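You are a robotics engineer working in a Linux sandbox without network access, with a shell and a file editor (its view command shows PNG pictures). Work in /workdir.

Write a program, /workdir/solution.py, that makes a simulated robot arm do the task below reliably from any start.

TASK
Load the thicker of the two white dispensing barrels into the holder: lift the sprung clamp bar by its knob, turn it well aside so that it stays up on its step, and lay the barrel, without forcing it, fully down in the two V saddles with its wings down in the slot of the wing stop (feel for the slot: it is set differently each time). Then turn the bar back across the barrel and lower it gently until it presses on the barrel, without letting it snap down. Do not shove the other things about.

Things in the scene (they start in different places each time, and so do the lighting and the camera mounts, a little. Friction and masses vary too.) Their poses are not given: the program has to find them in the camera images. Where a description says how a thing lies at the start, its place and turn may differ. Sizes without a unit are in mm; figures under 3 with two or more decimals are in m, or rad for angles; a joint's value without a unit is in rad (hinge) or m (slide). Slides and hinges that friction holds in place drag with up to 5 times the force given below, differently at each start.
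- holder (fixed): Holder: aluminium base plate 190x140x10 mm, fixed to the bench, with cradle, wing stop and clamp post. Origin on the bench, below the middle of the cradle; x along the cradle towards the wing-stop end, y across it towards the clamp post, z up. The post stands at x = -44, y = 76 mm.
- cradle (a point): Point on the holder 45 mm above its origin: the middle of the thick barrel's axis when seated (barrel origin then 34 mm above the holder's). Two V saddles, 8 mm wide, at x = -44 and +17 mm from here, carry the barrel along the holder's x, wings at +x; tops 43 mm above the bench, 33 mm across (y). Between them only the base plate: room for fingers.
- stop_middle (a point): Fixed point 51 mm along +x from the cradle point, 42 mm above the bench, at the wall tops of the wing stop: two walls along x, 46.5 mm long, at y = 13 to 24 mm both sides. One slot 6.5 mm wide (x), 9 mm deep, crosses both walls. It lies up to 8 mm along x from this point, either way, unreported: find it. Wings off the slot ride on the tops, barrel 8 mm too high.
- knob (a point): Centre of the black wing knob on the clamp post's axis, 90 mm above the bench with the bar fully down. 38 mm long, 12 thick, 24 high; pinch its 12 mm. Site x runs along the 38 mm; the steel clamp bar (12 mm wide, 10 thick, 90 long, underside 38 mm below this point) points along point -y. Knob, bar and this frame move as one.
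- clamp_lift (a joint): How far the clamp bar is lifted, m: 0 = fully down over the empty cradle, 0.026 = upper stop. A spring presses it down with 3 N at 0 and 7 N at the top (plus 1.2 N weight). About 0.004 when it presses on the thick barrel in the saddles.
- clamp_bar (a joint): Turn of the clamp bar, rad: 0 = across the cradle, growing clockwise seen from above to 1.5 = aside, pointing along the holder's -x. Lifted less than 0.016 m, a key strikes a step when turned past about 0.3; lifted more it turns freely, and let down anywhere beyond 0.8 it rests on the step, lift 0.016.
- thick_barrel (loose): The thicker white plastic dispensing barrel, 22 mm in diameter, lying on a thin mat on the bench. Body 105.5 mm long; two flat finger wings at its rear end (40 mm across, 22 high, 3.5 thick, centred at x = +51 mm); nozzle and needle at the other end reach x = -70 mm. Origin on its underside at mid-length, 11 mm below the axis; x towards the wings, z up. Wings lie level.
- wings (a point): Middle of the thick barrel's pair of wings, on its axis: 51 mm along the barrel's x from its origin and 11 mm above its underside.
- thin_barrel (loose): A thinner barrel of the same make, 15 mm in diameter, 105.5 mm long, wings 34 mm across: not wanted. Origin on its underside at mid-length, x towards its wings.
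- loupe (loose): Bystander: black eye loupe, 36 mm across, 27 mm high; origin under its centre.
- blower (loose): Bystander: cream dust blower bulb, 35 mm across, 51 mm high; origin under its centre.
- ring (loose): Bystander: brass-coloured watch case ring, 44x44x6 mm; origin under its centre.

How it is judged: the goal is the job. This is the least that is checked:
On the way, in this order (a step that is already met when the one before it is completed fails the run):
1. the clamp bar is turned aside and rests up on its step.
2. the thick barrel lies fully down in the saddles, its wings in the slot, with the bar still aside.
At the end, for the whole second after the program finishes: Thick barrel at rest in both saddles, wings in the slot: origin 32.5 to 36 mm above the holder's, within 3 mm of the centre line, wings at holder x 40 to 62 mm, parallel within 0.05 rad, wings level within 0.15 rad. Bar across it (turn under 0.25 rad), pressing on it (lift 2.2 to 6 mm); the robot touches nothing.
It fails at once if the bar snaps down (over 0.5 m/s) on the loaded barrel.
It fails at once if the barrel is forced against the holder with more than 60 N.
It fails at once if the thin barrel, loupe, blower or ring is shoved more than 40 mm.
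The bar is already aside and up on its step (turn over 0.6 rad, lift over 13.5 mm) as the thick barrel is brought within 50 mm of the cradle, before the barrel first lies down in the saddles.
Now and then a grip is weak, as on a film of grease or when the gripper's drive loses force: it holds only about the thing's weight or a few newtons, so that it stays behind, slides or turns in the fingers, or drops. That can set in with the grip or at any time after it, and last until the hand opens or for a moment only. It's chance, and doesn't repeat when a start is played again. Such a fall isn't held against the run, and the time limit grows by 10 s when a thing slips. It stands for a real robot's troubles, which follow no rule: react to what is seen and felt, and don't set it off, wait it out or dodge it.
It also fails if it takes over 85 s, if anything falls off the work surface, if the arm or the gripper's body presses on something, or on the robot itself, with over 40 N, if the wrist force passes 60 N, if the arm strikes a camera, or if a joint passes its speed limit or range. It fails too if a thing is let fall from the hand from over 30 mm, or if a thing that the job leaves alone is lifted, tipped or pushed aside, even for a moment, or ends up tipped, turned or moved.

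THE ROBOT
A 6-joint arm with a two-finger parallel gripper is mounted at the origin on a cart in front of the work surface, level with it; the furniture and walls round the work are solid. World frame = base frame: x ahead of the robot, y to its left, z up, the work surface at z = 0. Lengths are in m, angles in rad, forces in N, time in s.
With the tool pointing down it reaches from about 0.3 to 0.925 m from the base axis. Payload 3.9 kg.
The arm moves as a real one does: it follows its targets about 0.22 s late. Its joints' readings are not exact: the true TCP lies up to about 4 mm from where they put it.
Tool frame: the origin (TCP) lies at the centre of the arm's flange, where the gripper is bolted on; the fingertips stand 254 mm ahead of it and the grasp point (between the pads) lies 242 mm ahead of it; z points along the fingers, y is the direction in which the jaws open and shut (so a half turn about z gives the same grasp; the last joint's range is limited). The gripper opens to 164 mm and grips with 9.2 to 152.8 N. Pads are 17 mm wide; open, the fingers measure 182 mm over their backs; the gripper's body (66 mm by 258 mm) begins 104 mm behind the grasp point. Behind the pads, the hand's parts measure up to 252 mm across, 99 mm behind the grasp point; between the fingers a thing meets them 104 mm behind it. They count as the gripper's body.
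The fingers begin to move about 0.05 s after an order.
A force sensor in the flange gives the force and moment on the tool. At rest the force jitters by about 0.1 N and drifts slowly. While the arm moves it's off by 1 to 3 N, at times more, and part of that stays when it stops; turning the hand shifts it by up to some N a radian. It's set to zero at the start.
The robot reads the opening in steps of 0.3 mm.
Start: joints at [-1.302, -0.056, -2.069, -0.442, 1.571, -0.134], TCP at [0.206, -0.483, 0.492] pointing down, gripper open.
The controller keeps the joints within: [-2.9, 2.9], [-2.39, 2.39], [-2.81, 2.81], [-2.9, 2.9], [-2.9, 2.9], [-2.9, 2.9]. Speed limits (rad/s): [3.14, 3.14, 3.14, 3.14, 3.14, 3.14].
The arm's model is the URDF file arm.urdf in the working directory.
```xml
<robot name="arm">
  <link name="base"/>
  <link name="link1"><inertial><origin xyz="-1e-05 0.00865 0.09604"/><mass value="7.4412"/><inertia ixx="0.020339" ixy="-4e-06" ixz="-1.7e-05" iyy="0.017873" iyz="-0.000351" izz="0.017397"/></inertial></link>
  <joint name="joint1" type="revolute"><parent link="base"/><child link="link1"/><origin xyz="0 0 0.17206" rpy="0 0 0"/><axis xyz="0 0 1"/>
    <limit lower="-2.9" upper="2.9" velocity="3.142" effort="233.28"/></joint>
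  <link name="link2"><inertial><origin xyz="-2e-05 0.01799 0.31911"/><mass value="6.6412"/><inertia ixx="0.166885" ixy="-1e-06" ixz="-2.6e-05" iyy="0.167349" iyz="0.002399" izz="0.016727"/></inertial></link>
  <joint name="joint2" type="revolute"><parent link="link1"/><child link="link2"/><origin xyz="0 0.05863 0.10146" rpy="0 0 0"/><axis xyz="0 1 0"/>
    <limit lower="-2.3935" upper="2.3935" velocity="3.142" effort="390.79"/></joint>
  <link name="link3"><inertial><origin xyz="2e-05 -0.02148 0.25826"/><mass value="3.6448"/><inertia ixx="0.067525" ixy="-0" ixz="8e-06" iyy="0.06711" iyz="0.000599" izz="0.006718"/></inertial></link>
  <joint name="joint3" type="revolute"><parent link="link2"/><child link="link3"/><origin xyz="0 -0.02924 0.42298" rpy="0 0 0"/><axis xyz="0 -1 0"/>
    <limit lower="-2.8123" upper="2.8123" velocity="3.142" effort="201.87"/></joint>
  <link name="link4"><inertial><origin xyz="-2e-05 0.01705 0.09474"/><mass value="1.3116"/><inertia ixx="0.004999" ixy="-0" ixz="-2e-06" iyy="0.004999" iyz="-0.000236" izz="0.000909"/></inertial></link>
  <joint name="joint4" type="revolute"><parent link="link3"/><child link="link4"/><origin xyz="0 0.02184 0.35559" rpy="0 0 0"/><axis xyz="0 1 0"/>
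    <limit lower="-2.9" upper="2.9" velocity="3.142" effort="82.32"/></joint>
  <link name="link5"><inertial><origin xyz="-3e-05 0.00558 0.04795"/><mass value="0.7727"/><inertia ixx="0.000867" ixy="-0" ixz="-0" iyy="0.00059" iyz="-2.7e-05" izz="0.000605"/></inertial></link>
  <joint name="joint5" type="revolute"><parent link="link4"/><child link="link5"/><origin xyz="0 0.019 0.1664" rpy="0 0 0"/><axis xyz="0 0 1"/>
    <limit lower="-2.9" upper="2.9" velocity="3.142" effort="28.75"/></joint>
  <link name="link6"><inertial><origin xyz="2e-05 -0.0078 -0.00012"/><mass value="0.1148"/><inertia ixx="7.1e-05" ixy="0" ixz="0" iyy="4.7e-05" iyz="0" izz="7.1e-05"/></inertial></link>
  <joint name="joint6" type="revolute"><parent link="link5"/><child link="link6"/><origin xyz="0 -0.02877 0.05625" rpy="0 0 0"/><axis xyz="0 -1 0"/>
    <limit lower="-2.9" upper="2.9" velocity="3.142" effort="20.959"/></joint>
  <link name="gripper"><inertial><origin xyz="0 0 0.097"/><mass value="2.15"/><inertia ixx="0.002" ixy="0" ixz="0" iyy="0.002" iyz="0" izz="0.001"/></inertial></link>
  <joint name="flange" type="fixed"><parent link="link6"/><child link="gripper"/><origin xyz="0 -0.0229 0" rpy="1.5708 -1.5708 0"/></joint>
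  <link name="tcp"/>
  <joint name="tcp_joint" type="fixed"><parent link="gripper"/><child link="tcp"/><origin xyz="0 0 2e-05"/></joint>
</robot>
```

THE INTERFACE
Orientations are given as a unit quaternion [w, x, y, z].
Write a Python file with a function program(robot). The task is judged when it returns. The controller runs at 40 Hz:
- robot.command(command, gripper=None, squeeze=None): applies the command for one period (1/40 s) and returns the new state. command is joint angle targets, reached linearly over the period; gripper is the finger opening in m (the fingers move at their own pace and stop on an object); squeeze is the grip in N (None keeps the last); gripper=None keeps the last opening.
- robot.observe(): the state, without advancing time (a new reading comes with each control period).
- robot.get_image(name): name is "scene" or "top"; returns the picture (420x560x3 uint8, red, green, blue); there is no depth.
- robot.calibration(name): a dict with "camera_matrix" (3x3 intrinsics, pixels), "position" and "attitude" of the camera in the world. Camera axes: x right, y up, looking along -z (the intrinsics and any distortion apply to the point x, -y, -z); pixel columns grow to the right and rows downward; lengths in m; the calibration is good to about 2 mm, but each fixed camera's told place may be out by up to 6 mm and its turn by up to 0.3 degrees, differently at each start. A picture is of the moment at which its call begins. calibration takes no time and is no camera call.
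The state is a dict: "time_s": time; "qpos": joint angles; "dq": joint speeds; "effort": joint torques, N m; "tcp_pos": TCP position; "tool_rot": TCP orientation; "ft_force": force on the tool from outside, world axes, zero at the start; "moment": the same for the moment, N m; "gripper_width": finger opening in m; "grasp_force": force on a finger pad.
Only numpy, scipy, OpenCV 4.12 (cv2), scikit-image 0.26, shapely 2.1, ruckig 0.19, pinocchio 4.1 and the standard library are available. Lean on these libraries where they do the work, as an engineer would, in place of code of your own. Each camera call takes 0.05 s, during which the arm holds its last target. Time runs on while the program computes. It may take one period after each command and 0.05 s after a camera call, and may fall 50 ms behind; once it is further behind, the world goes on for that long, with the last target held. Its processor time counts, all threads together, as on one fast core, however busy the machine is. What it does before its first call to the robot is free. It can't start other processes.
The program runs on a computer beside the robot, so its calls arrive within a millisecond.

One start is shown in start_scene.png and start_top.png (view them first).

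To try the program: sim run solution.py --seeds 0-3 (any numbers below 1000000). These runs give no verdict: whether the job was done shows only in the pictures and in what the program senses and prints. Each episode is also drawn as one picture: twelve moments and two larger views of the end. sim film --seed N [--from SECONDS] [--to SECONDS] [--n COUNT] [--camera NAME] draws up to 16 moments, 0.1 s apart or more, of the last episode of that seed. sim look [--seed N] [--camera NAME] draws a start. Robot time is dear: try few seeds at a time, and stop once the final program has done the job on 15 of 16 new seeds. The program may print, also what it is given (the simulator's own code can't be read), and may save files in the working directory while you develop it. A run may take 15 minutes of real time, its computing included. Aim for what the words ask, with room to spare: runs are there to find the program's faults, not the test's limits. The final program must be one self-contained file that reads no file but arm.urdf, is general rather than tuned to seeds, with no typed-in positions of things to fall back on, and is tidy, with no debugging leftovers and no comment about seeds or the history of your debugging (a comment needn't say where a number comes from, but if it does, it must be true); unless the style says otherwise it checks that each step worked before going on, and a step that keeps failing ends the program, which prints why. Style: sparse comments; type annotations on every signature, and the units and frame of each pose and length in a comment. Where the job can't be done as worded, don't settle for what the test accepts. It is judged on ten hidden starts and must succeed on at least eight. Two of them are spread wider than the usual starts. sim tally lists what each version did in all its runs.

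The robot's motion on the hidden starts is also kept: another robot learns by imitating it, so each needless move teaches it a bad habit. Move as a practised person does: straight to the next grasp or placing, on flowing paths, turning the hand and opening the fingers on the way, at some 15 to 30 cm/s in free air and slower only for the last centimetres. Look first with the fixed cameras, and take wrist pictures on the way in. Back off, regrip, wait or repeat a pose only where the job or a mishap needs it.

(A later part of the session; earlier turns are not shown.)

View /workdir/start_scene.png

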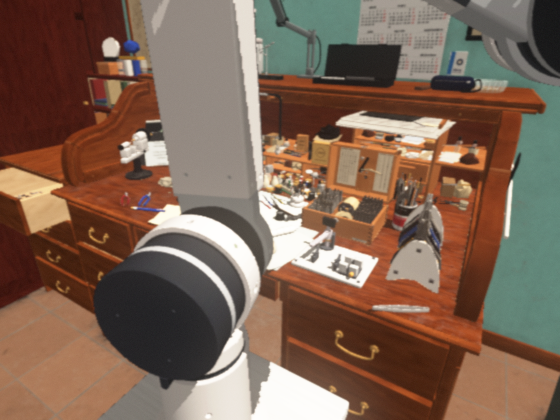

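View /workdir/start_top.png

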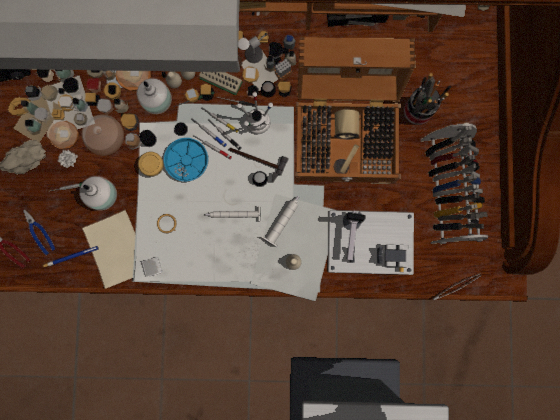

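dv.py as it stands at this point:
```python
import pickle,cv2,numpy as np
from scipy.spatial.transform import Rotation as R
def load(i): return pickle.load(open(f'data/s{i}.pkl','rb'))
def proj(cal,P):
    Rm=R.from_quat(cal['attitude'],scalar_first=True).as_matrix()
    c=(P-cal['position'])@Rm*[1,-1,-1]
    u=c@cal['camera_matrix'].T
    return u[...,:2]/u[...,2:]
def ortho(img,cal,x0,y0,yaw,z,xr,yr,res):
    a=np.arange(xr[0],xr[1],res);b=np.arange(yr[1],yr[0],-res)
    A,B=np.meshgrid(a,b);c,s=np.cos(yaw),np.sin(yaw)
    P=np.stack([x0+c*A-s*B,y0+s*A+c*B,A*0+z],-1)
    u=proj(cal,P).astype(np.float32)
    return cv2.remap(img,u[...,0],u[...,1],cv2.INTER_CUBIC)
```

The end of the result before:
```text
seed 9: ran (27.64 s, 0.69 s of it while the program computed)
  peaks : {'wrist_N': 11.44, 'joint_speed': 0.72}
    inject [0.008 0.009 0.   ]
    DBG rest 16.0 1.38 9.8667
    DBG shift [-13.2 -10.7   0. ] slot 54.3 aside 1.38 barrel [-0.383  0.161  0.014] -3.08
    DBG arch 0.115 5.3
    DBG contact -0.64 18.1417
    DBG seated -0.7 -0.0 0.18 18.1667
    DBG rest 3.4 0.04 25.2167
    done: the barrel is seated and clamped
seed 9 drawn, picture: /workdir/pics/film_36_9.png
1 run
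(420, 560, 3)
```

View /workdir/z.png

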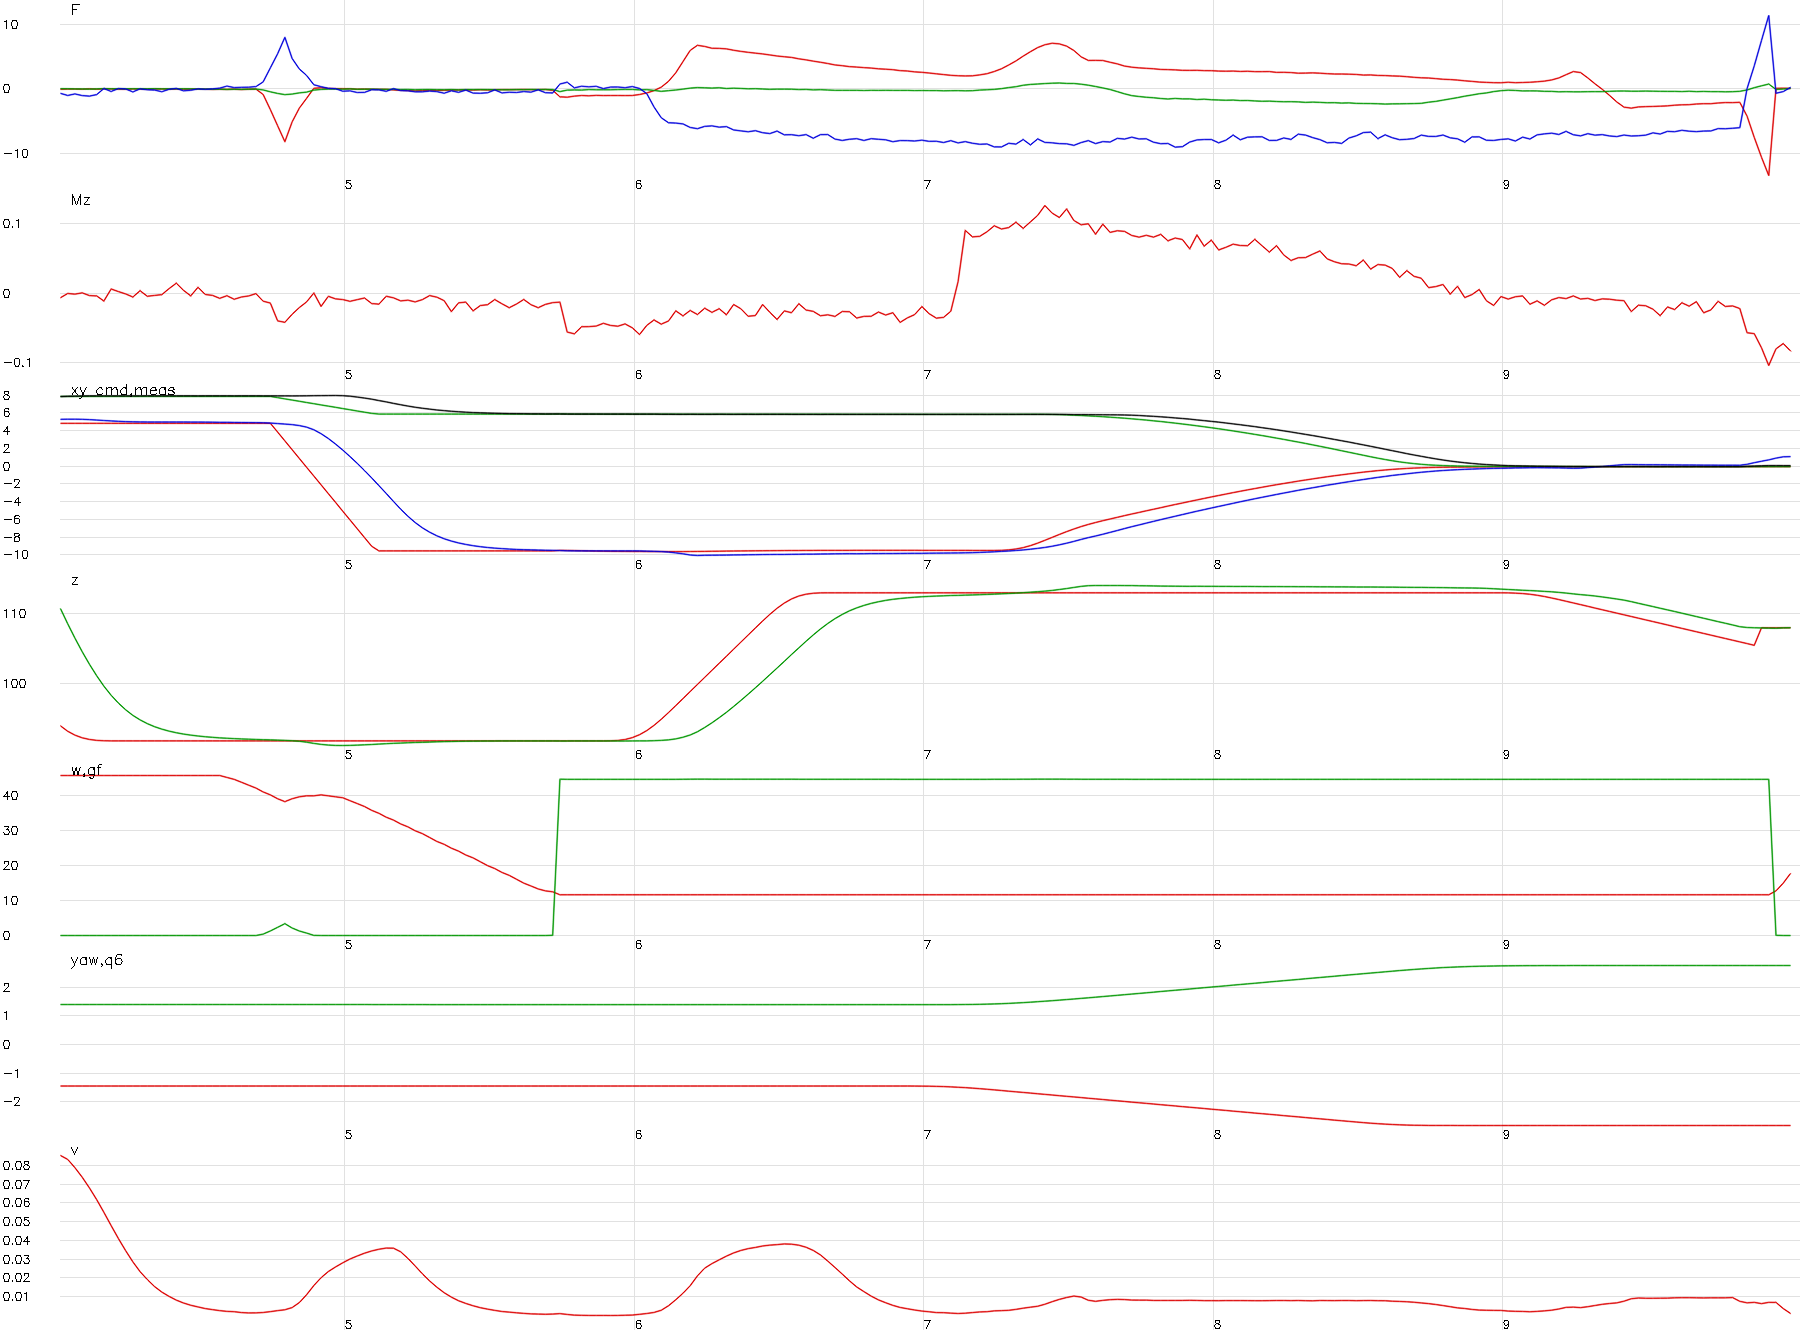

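```bash
cd /workdir; cat > b4.py <<'E'
exec(open('p_head.py').read()+open('p_vis.py').read()+open('p_arm.py').read()+open('p_task.py').read())
from dv import load
from multiprocessing import Pool
C=[load(i)['top_cal'] for i in range(16)]
cal=dict(camera_matrix=C[0]['camera_matrix'],position=np.mean([c['position'] for c in C],0),attitude=Rotation.from_quat([c['attitude'] for c in C],scalar_first=True).mean().as_quat(scalar_first=True))
def one(s):
    v=View([cv2.imread(f'looks/{s}.png')[...,::-1]],cal)
    try:
        h=find_holder(v);b=find_barrel(v,h);sx=guess_slot(v,h)
    except Failure as e: return f'{s} FAIL {e}',np.zeros((100,450,3))
    F=[]
    for k,p in enumerate(strip_candidates(v,.0135,8)):
        a=fit_barrel(v,p,THICK,MAT_TOP)[0];n=fit_barrel(v,p,THIN,MAT_TOP)[0];F.append((round(a-.4*n,2),round(a,2),round(n,2),k))
    F.sort(key=lambda f:-f[1])
    im=np.hstack([v.read(b.to_world(grid(np.arange(350)*.0005-.09,np.arange(100)*.0005-.025,0)),v.rgb).transpose(1,0,2),v.read(h.to_world(grid(sx+np.arange(100)*.0006-.03,np.arange(100)*.0006-.03,.042)),v.rgb).transpose(1,0,2)]).copy()
    im[45:55,400]=(255,0,0);cv2.putText(im,str(s),(2,12),0,.4,(255,0,0))
    return f'{s} {holder_likeness(v,h):.2f} {h.origin[:2].round(2)} {h.yaw+1.571:.2f} {b.origin[:2].round(2)} {F[:2]} {choose_aside(h,b):.2f}',im
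r=Pool(4).map(one,range(100,180))
for t,_ in r:print(t)
I=[i for _,i in r];cv2.imwrite('z.png',(np.vstack([np.hstack(I[i:i+4]) for i in range(0,80,4)])[...,::-1]*1.2).clip(0,255).astype(np.uint8))
E
python b4.py
```

View /workdir/z.png

```text
100 0.98 [0.48 0.09] 0.15 [0.54 0.37] [(2.14, 3.78, 4.08, 0), (0.75, 2.28, 3.83, 2)] 1.38
101 0.82 [0.46 0.01] 0.05 [0.48 0.25] [(2.2, 3.76, 3.9, 0), (2.06, 2.86, 2.0, 5)] 1.38
102 0.98 [0.47 0.  ] -0.08 [0.57 0.25] [(2.57, 4.18, 4.02, 0), (1.02, 2.56, 3.84, 1)] 1.38
103 0.94 [0.45 0.02] 0.17 [0.47 0.29] [(2.62, 4.19, 3.94, 0), (1.66, 2.58, 2.28, 5)] 1.38
104 0.94 [0.48 0.1 ] -0.19 [0.52 0.41] [(2.38, 3.99, 4.01, 0), (1.01, 2.6, 3.98, 1)] 1.38
105 0.91 [0.46 0.06] 0.02 [0.5  0.24] [(2.22, 3.95, 4.33, 0), (1.89, 2.66, 1.94, 4)] 1.38
106 0.95 [0.45 0.03] -0.05 [0.5  0.33] [(2.6, 4.21, 4.02, 0), (1.33, 3.0, 4.18, 1)] 1.38
107 0.93 [ 0.46 -0.01] 0.06 [0.5  0.23] [(2.74, 4.03, 3.22, 0), (1.78, 2.68, 2.25, 3)] 1.38
108 0.92 [ 0.45 -0.01] -0.10 [0.48 0.27] [(2.52, 4.14, 4.03, 0), (0.95, 2.62, 4.18, 1)] 1.38
109 0.93 [0.44 0.12] -0.11 [0.47 0.32] [(2.37, 4.07, 4.24, 0), (1.89, 2.67, 1.93, 6)] 1.38
110 0.92 [0.46 0.02] -0.07 [0.51 0.38] [(2.49, 4.13, 4.11, 0), (1.09, 2.8, 4.25, 1)] 1.38
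111 0.88 [ 0.47 -0.02] 0.09 [0.44 0.26] [(2.46, 4.05, 3.99, 1), (1.7, 2.81, 2.77, 2)] 1.38
112 0.95 [0.47 0.02] -0.24 [0.5  0.22] [(2.5, 4.09, 3.99, 0), (1.05, 2.64, 3.98, 1)] 1.38
113 0.96 [0.48 0.01] 0.02 [0.58 0.44] [(2.76, 4.08, 3.31, 1), (1.55, 2.38, 2.08, 7)] 1.38
114 0.88 [0.47 0.01] -0.03 [0.58 0.29] [(2.84, 3.97, 2.83, 1), (1.63, 2.44, 2.02, 4)] 1.38
115 0.91 [0.45 0.02] 0.15 [0.49 0.25] [(2.66, 3.92, 3.15, 0), (1.8, 2.68, 2.2, 5)] 1.38
116 0.95 [0.46 0.09] 0.08 [0.44 0.46] [(2.54, 4.02, 3.7, 0), (0.83, 2.36, 3.84, 1)] 1.38
117 0.91 [ 0.49 -0.  ] -0.11 [0.5  0.29] [(2.46, 3.95, 3.73, 0), (0.89, 2.48, 3.98, 1)] 1.38
118 0.94 [0.44 0.03] -0.07 [0.52 0.34] [(2.4, 4.01, 4.03, 0), (1.38, 2.21, 2.08, 7)] 1.38
119 0.95 [0.48 0.07] -0.16 [0.57 0.27] [(2.23, 3.86, 4.08, 0), (0.66, 2.24, 3.95, 1)] 1.38
120 0.94 [0.49 0.02] 0.08 [0.53 0.26] [(1.83, 3.33, 3.75, 0), (1.88, 2.7, 2.06, 6)] 1.38
121 0.73 [0.61 0.15] -0.31 [0.57 0.4 ] [(2.24, 3.78, 3.84, 1), (1.15, 2.77, 4.05, 0)] 1.38
122 0.97 [0.48 0.04] -0.23 [0.47 0.23] [(2.43, 3.97, 3.84, 0), (1.42, 2.24, 2.04, 4)] 1.38
123 0.93 [ 0.49 -0.  ] -0.19 [0.49 0.29] [(2.44, 4.04, 4.01, 0), (1.0, 2.48, 3.68, 2)] 1.38
124 0.93 [ 0.47 -0.01] 0.13 [0.51 0.4 ] [(2.35, 3.98, 4.08, 0), (1.57, 2.26, 1.72, 6)] 1.38
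125 0.98 [0.5 0. ] -0.19 [0.63 0.26] [(2.63, 3.98, 3.38, 0), (0.87, 2.4, 3.83, 3)] 1.38
126 0.93 [0.48 0.03] 0.25 [0.52 0.25] [(2.32, 3.85, 3.81, 0), (1.58, 2.48, 2.24, 5)] 1.38
127 0.95 [ 0.46 -0.01] 0.19 [0.57 0.39] [(2.03, 3.62, 3.97, 0), (0.88, 2.41, 3.84, 2)] 1.38
128 0.90 [0.51 0.06] -0.14 [0.51 0.28] [(2.47, 4.06, 3.99, 0), (0.58, 2.26, 4.22, 2)] 1.38
129 0.90 [0.45 0.01] 0.16 [0.55 0.39] [(2.41, 4.0, 3.97, 0), (1.21, 2.83, 4.03, 3)] 1.38
130 0.92 [0.48 0.03] -0.04 [0.6  0.32] [(2.92, 4.27, 3.38, 0), (1.14, 2.75, 4.02, 1)] 1.38
131 0.94 [0.49 0.03] -0.21 [0.55 0.22] [(1.65, 3.34, 4.21, 0), (1.67, 2.75, 2.69, 1)] 1.38
132 0.93 [0.47 0.03] -0.24 [0.51 0.41] [(2.63, 4.17, 3.86, 0), (1.77, 2.41, 1.6, 3)] 1.38
133 0.90 [0.46 0.01] -0.04 [0.49 0.21] [(2.28, 3.72, 3.6, 0), (1.82, 2.8, 2.45, 1)] 1.38
134 0.95 [ 0.47 -0.  ] 0.13 [0.5 0.2] [(2.72, 4.15, 3.57, 2), (1.18, 2.8, 4.05, 0)] 1.38
135 0.92 [0.49 0.01] 0.21 [0.5  0.22] [(2.4, 3.93, 3.84, 0), (1.95, 2.76, 2.04, 3)] 1.38
136 0.89 [0.45 0.01] -0.24 [0.46 0.35] [(2.6, 3.82, 3.04, 0), (1.56, 2.44, 2.19, 4)] 1.38
137 0.95 [0.48 0.1 ] -0.23 [0.49 0.36] [(2.81, 4.13, 3.3, 0), (0.96, 2.52, 3.89, 3)] 1.38
138 0.98 [0.45 0.07] -0.14 [0.6  0.32] [(2.4, 4.03, 4.05, 0), (0.92, 2.46, 3.83, 1)] 1.38
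139 0.95 [0.45 0.  ] -0.27 [0.48 0.27] [(2.52, 4.16, 4.1, 0), (0.94, 2.51, 3.92, 3)] 1.38
140 0.95 [0.5 0.1] -0.16 [0.53 0.44] [(2.38, 3.93, 3.88, 1), (0.98, 2.61, 4.08, 0)] 1.38
141 0.93 [0.47 0.04] -0.19 [0.47 0.41] [(2.52, 4.06, 3.86, 0), (2.04, 2.88, 2.11, 2)] 1.38
142 0.94 [0.47 0.03] -0.18 [0.5  0.28] [(2.39, 3.85, 3.63, 0), (0.91, 2.5, 3.97, 4)] 1.38
143 0.98 [0.48 0.05] 0.08 [0.58 0.27] [(2.27, 3.81, 3.85, 0), (1.43, 2.32, 2.24, 5)] 1.38
144 0.96 [0.5  0.01] 0.03 [0.44 0.27] [(2.48, 3.84, 3.41, 0), (0.82, 2.27, 3.63, 2)] 1.38
145 0.94 [0.47 0.04] 0.12 [0.5  0.26] [(1.92, 3.53, 4.02, 0), (1.53, 2.37, 2.1, 5)] 1.38
146 0.92 [0.49 0.02] 0.14 [0.57 0.3 ] [(2.16, 3.64, 3.71, 2), (1.52, 2.42, 2.26, 0)] 1.38
147 0.94 [0.47 0.02] 0.04 [0.54 0.2 ] [(2.42, 4.09, 4.18, 0), (1.61, 2.5, 2.22, 5)] 1.26
148 0.95 [0.46 0.01] 0.07 [0.58 0.31] [(2.48, 4.06, 3.93, 0), (0.82, 2.49, 4.17, 1)] 1.38
149 0.94 [0.46 0.01] 0.08 [0.51 0.22] [(2.38, 3.96, 3.95, 0), (1.07, 2.68, 4.03, 2)] 1.38
150 0.92 [0.46 0.08] -0.09 [0.55 0.38] [(2.26, 3.64, 3.45, 0), (1.45, 2.43, 2.46, 1)] 1.38
151 0.92 [ 0.46 -0.01] 0.08 [0.58 0.32] [(1.7, 3.18, 3.69, 1), (0.85, 2.46, 4.02, 0)] 1.38
152 0.94 [0.45 0.01] -0.14 [0.51 0.33] [(2.51, 3.88, 3.44, 0), (1.66, 2.54, 2.2, 7)] 1.38
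153 0.93 [0.47 0.03] 0.16 [0.44 0.31] [(2.39, 3.94, 3.88, 0), (0.79, 2.35, 3.89, 1)] 1.38
154 0.91 [0.47 0.03] -0.18 [0.48 0.39] [(2.21, 3.72, 3.78, 1), (1.85, 2.61, 1.88, 3)] 1.38
155 0.90 [0.45 0.02] -0.13 [0.52 0.31] [(2.82, 4.15, 3.33, 0), (1.38, 2.33, 2.39, 1)] 1.38
156 0.90 [ 0.46 -0.01] -0.22 [0.56 0.33] [(2.4, 3.97, 3.91, 0), (0.97, 2.56, 3.99, 1)] 1.38
157 0.94 [0.47 0.07] -0.17 [0.5  0.32] [(2.57, 4.17, 4.02, 0), (0.98, 2.63, 4.14, 1)] 1.38
158 0.96 [0.45 0.03] 0.01 [0.48 0.28] [(2.3, 3.85, 3.86, 0), (0.93, 2.37, 3.61, 3)] 1.38
159 0.93 [0.43 0.05] 0.02 [0.57 0.35] [(2.12, 3.77, 4.11, 0), (1.62, 2.39, 1.91, 4)] 1.38
160 0.96 [0.44 0.04] 0.19 [0.43 0.34] [(2.24, 3.58, 3.35, 0), (2.07, 2.83, 1.89, 7)] 1.38
161 0.93 [0.48 0.04] -0.10 [0.46 0.32] [(2.59, 4.21, 4.06, 0), (2.02, 2.88, 2.15, 4)] 1.38
162 0.93 [ 0.44 -0.  ] 0.13 [0.49 0.44] [(2.22, 3.71, 3.72, 2), (2.06, 2.93, 2.18, 1)] 1.38
163 0.90 [ 0.45 -0.01] 0.17 [0.56 0.27] [(2.24, 3.69, 3.62, 0), (2.16, 3.16, 2.51, 2)] 1.38
164 0.94 [0.45 0.01] -0.13 [0.55 0.29] [(2.64, 4.05, 3.54, 1), (0.74, 2.38, 4.1, 0)] 1.38
165 0.99 [0.48 0.11] 0.20 [0.52 0.3 ] [(2.28, 3.81, 3.82, 0), (0.62, 2.04, 3.55, 2)] 1.32
166 0.94 [0.46 0.02] -0.22 [0.51 0.42] [(2.6, 4.26, 4.14, 0), (0.75, 2.35, 4.0, 1)] 1.38
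167 0.89 [0.47 0.01] -0.20 [0.52 0.36] [(2.45, 3.86, 3.52, 1), (1.14, 2.76, 4.06, 0)] 1.38
168 0.88 [0.46 0.  ] 0.11 [0.48 0.29] [(2.35, 3.88, 3.82, 0), (1.64, 2.62, 2.44, 2)] 1.38
169 0.97 [0.46 0.03] 0.08 [0.54 0.36] [(2.67, 3.94, 3.19, 0), (1.58, 2.39, 2.04, 6)] 1.38
170 0.94 [0.48 0.01] 0.22 [0.56 0.24] [(1.66, 3.24, 3.94, 0), (1.03, 2.72, 4.21, 1)] 1.38
171 0.95 [0.49 0.01] -0.04 [0.57 0.19] [(2.23, 3.64, 3.51, 1), (0.76, 2.32, 3.91, 0)] 1.32
172 0.95 [0.47 0.03] 0.09 [0.46 0.22] [(2.25, 3.82, 3.92, 0), (1.81, 2.67, 2.16, 7)] 1.38
173 FAIL the thick barrel is not to be seen
174 0.95 [0.45 0.01] 0.13 [0.48 0.31] [(1.93, 3.43, 3.73, 1), (0.75, 2.36, 4.02, 5)] 1.38
175 0.91 [0.46 0.  ] -0.21 [0.53 0.21] [(2.3, 3.91, 4.03, 0), (1.09, 2.62, 3.82, 3)] 1.38
176 0.93 [ 0.5  -0.01] 0.19 [ 0.47 -0.01] [(2.1, 2.89, 1.96, 6), (1.13, 2.72, 3.98, 0)] 1.38
177 0.89 [0.47 0.  ] 0.16 [0.56 0.35] [(1.86, 3.18, 3.3, 0), (1.68, 2.65, 2.45, 6)] 1.38
178 0.94 [0.46 0.02] 0.14 [0.48 0.26] [(2.55, 4.24, 4.22, 0), (1.22, 2.88, 4.16, 1)] 1.38
179 0.90 [0.49 0.07] -0.18 [0.49 0.42] [(1.53, 3.1, 3.92, 0), (1.6, 2.46, 2.14, 5)] 1.38
```

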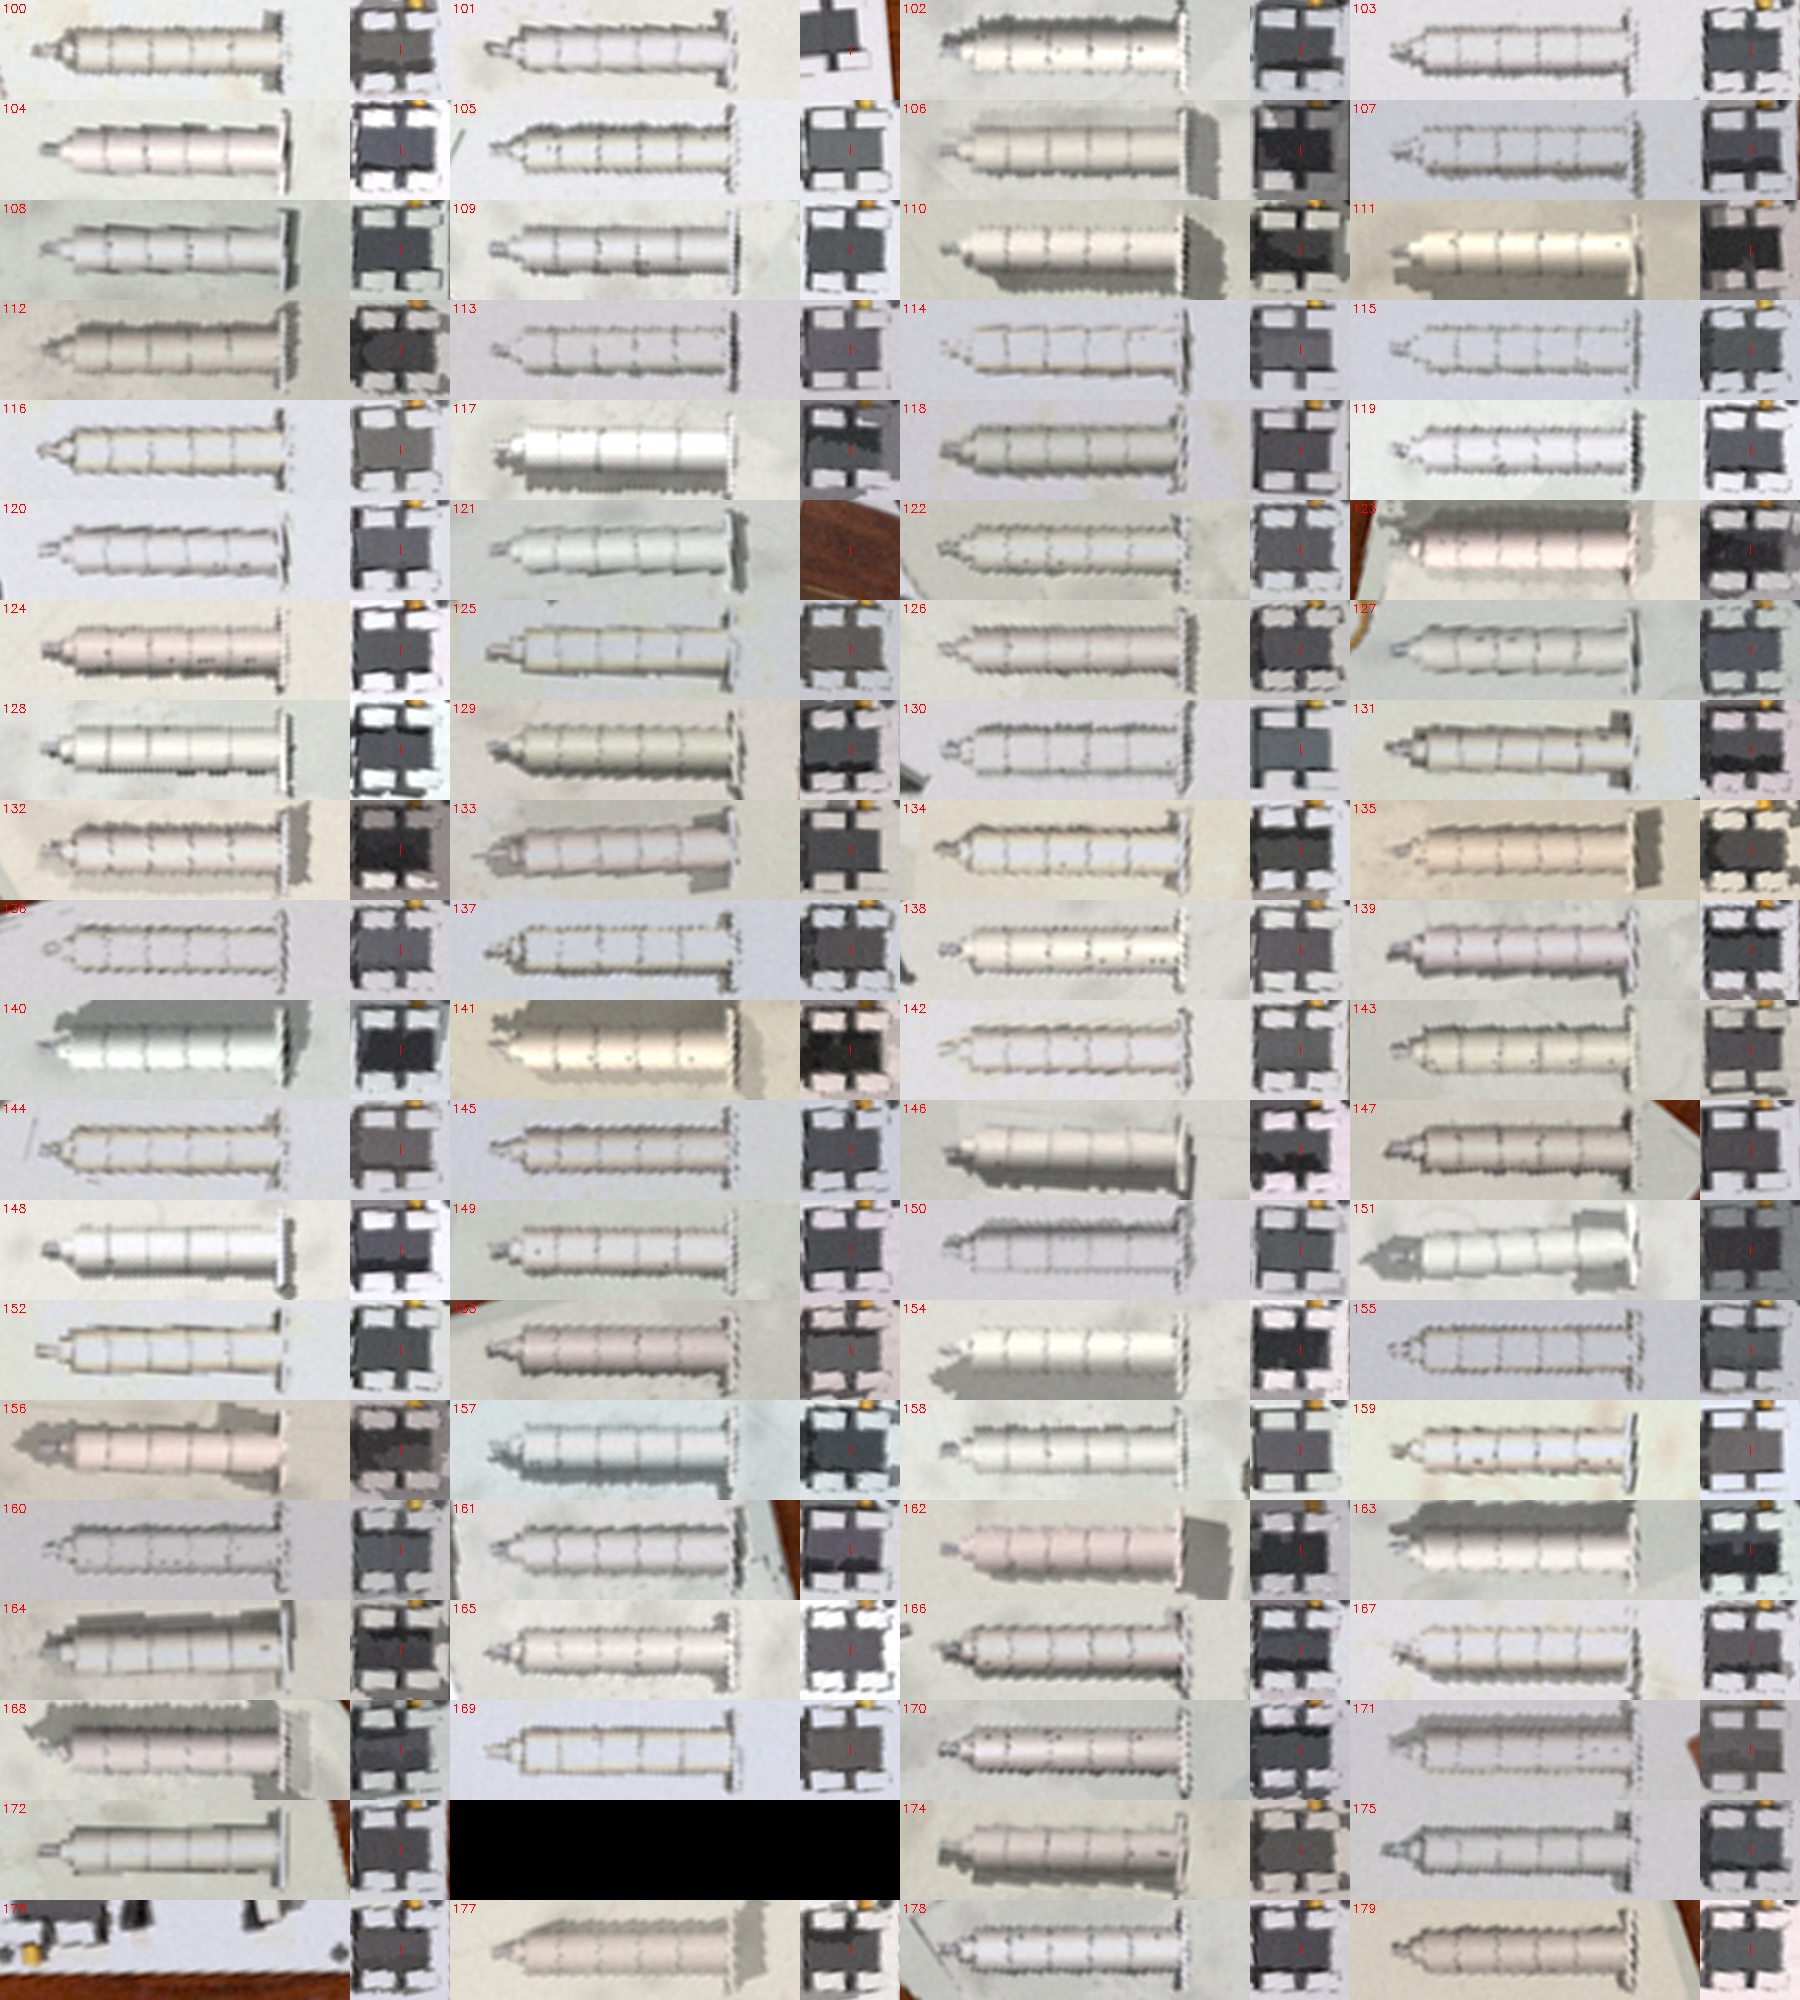

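```bash
cd /workdir; python - <<'E'
import cv2,numpy as np
T=[cv2.resize(cv2.imread(f'looks/{s}.png')[130:320,110:450],None,fx=2.8,fy=2.8,interpolation=cv2.INTER_CUBIC) for s in(173,176,101,121,151,179)]
cv2.imwrite('z.png',np.vstack([np.hstack(T[i:i+2]) for i in(0,2,4)]))
# approximate per-picture calibration from the fixed furniture
from dv import *
d=load(0);ref=cv2.cvtColor(np.mean(d['top'],0).astype(np.uint8),cv2.COLOR_RGB2GRAY);sift=cv2.SIFT_create();k0,d0=sift.detectAndCompute(ref,None);H={}
for s in range(100,180):
    k,dd=sift.detectAndCompute(cv2.imread(f'looks/{s}.png',0),None)
    m=[a for a,b in cv2.BFMatcher().knnMatch(d0,dd,k=2) if a.distance<.75*b.distance]
    H[s],inl=cv2.findHomography(np.float32([k0[a.queryIdx].pt for a in m]),np.float32([k[a.trainIdx].pt for a in m]),cv2.RANSAC,1.0)
pickle.dump(H,open('H.pkl','wb'))
E
```

View /workdir/z.png

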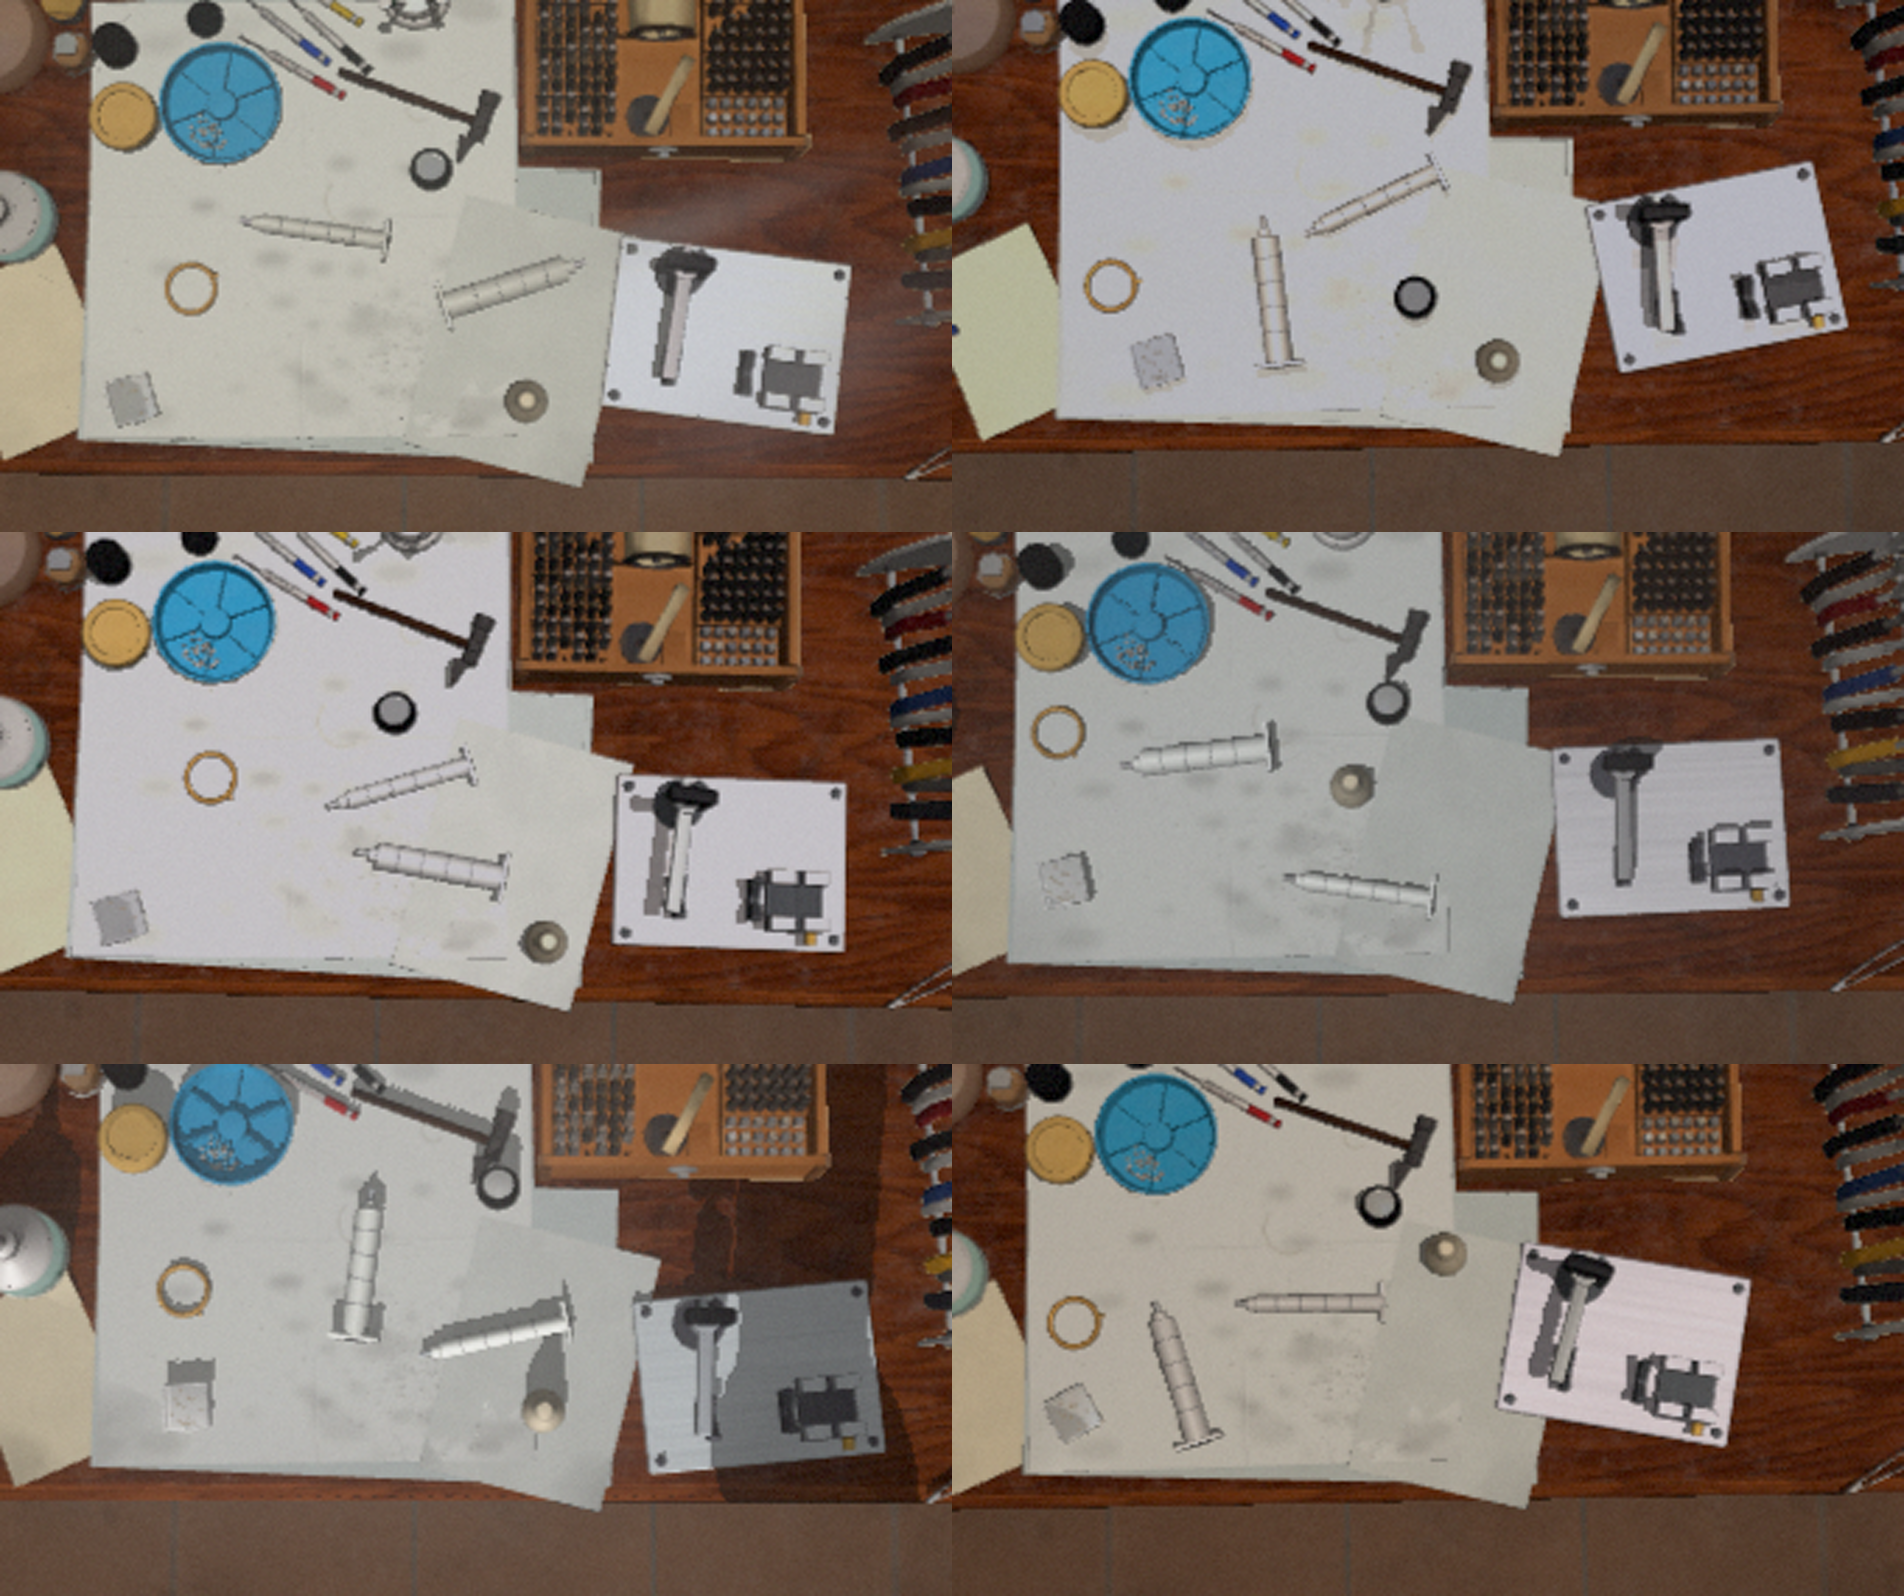

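```bash
cd /workdir; cat > lk.py <<'E'
exec(open('p_head.py').read()+open('p_vis.py').read()+open('p_arm.py').read()+open('p_task.py').read())
from dv import load
import pickle
HH=pickle.load(open('H.pkl','rb'));cal0=load(0)['top_cal']
def getview(s):
    if s<100:
        d=load(s);return View(d['top'][:2],d['top_cal'])
    v=View([cv2.imread(f'looks/{s}.png')[...,::-1]],cal0);v.projection=HH[s]@v.projection;return v
E
cat > b5.py <<'E'
exec(open('lk.py').read())
for s in(101,121,173,176,179,151,170):
    v=getview(s);h=find_holder(v);print(s,h.origin.round(3),round(holder_likeness(v,h),2))
    for p in strip_candidates(v,.0135,5):
        a,q=fit_barrel(v,p,THICK,MAT_TOP);n=fit_barrel(v,p,THIN,MAT_TOP)[0]
        g=v.read(q.to_world(grid(np.linspace(-.045,.045,30),np.arange(-.017,.0171,.002),0))).mean(0)
        print('  ',p.origin[:2].round(3),round(a,2),round(n,2),((g-g[8])*100).round().astype(int))
E
python b5.py
```

```text
101 [0.468 0.005 0.   ] 0.94
   [0.492 0.247] 4.01 3.89 [ -4  -1  -7 -44 -44 -22  -8  -1   0   0   0  -1 -11 -29 -34  -9  -3  -3]
   [0.72  0.352] 2.06 2.48 [-17  -3 -15 -53 -48 -37 -37 -11   0   0   1  -4 -22 -48 -61 -53 -34 -18]
   [0.562 0.262] 2.41 3.97 [ -1   0  -3 -33 -30 -11  -1   1   0 -10 -26 -13   1   1   0   1   1   1]
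   [0.44  0.019] 2.83 2.17 [ -48  -54  -49  -32  -17  -14  -13   -6    0   -1   -1   -1   -1    1
  -44 -130 -134 -133]
   [0.502 0.047] 1.53 2.34 [  3   1  -9 -31 -26  -6  -5  -4   0 -19 -49 -40 -39 -48 -51 -50 -49 -48]
121 [0.489 0.001 0.   ] 0.97
   [0.471 0.255] 2.81 4.06 [-10 -10  -8  -7  -7  -7 -17 -13   0   7   8   1 -12 -38 -51 -21  -8  -9]
   [0.581 0.382] 3.85 3.8 [-13 -12 -14 -31 -27 -16  -7  -3   0   0  -5 -11 -21 -42 -45 -17 -11 -12]
   [0.72  0.355] 1.42 2.33 [-22 -18 -23 -30 -30 -25 -16  -5   0   1  -5 -32 -45 -49 -60 -34  -6  -1]
   [ 0.497 -0.082] 1.83 2.42 [ -32  -32  -32  -31  -23  -10   -3    0    0   -4  -18  -41  -51  -73
  -84 -106 -110 -110]
   [0.663 0.2  ] 2.36 1.94 [-68 -68 -54 -33 -17  -8  -2   0   0   0   0  -3 -10 -24 -39 -54 -58 -56]
173 [0.469 0.021 0.   ] 0.96
   [0.539 0.193] 2.56 3.38 [ -3  -3  -8 -30 -27 -14  -8  -3   0  -2  -6 -12 -21 -32 -25  -3  -3  -3]
   [0.719 0.354] 1.98 2.33 [ -9  -1 -14 -41 -38 -31 -31 -13   0   1   1  -1 -14 -36 -48 -46 -32 -17]
   [0.582 0.344] 1.79 3.3 [  9  10   2 -25 -20  -5   3   5   0 -13 -19   0   7   7   6   6   6   6]
   [0.722 0.497] 1.94 2.14 [-53 -51 -48 -44 -37 -23  -8  -1   0   0  -4 -13 -24 -33 -38 -34 -32 -33]
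   [ 0.43 -0.02] 1.82 1.98 [-92 -91 -90 -89 -76 -54 -32  -9   0  -2  -8 -11 -12 -23 -28 -20 -20 -24]
176 [ 0.499 -0.002  0.   ] 0.92
   [0.509 0.367] 3.12 3.96 [  0   0  -7 -34 -35 -16  -6  -2   0  -1  -5 -12 -27 -43 -32  -2   1   0]
   [0.72  0.352] 2.16 2.38 [-24 -53 -85 -98 -80 -44 -12  -1   0  -1 -12 -34 -33 -42 -46 -13   0  -1]
   [0.517 0.047] 1.22 2.93 [ 12  12  11   6  -6 -27 -47 -27   0   6   6   9  -1 -40 -71 -73 -64 -55]
   [0.587 0.281] 1.94 4.02 [  3   1  -6 -35 -33 -13  -1   1   0 -10 -32 -17   3   3   3   2   2   2]
   [0.745 0.439] 2.07 2.2 [-42 -45 -50 -51 -47 -30 -11  -3   0  -4 -16 -33 -47 -57 -57 -61 -63 -63]
179 [0.479 0.058 0.   ] 0.91
   [0.487 0.415] 3.37 3.9 [  0   1  -4 -38 -45 -25 -14  -6   0   0  -3  -9 -17 -28 -27  -6   0  -1]
   [0.723 0.359] 2.23 2.51 [-11  -2 -19 -47 -36 -27 -27  -9   0   0   0   1  -7 -28 -40 -38 -30 -21]
   [0.547 0.308] 1.92 3.81 [ 18  18  18  18  18  22   1 -19   0  11  17  14   5 -17 -10  19  19  18]
   [0.503 0.138] 2.14 1.82 [-19 -34 -47 -16   1   0   0  -1   0   0   0   0  -3 -14 -26 -43 -53 -60]
   [0.44  0.031] 2.09 1.8 [-136 -138 -139 -121  -87  -44  -10   -1    0   -2   -4   -3   -5  -20
  -29  -21  -28  -38]
151 [0.454 0.004 0.   ] 0.92
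   [0.516 0.207] 2.37 3.95 [-62 -63 -64 -69 -60 -39 -18  -5   0   0 -10 -27 -28 -28 -29 -30 -31 -32]
   [0.564 0.328] 3.2 3.7 [-20 -20 -21 -24 -24 -15  -6  -2   0  -1  -5 -11 -21 -34 -40 -29 -20 -20]
   [0.673 0.194] 1.96 2.56 [-41 -39 -37 -35 -32 -28 -19  -8   0   2   2  -3 -18 -45 -72 -82 -73 -64]
   [0.733 0.367] 1.64 2.62 [-13 -22 -30 -31 -28 -24 -15  -9   0   7   7  -9 -30 -36 -43 -38 -34 -38]
   [0.502 0.258] 1.34 1.98 [-44 -47 -48 -46 -39 -27 -17  -6   0   2   0  -5  -9 -13 -14 -13 -13 -14]
170 [0.478 0.009 0.   ] 0.95
   [0.551 0.233] 3.03 3.91 [-11 -11 -11 -29 -35 -26 -16  -4   0  -1  -9 -20 -32 -56 -62 -19 -10 -10]
   [0.443 0.38 ] 2.66 4.18 [ 11  11  11  11  11  12  -2 -11   0  13  18   8  -9 -39 -54 -11  10   9]
   [0.718 0.35 ] 1.52 2.43 [-18  -7 -19 -51 -45 -39 -39 -10   0   0   0  -4 -23 -46 -60 -51 -32 -19]
   [0.489 0.058] 1.34 2.97 [ 25  25  25  25  20   6 -15 -25   0  11  16  19  21  -7 -47 -49 -21   6]
   [0.424 0.378] 1.91 1.3 [  3   1  -9 -17 -12  -1   0   0   0   1   1   1   0  -5  -8  -9  -7 -18]
```

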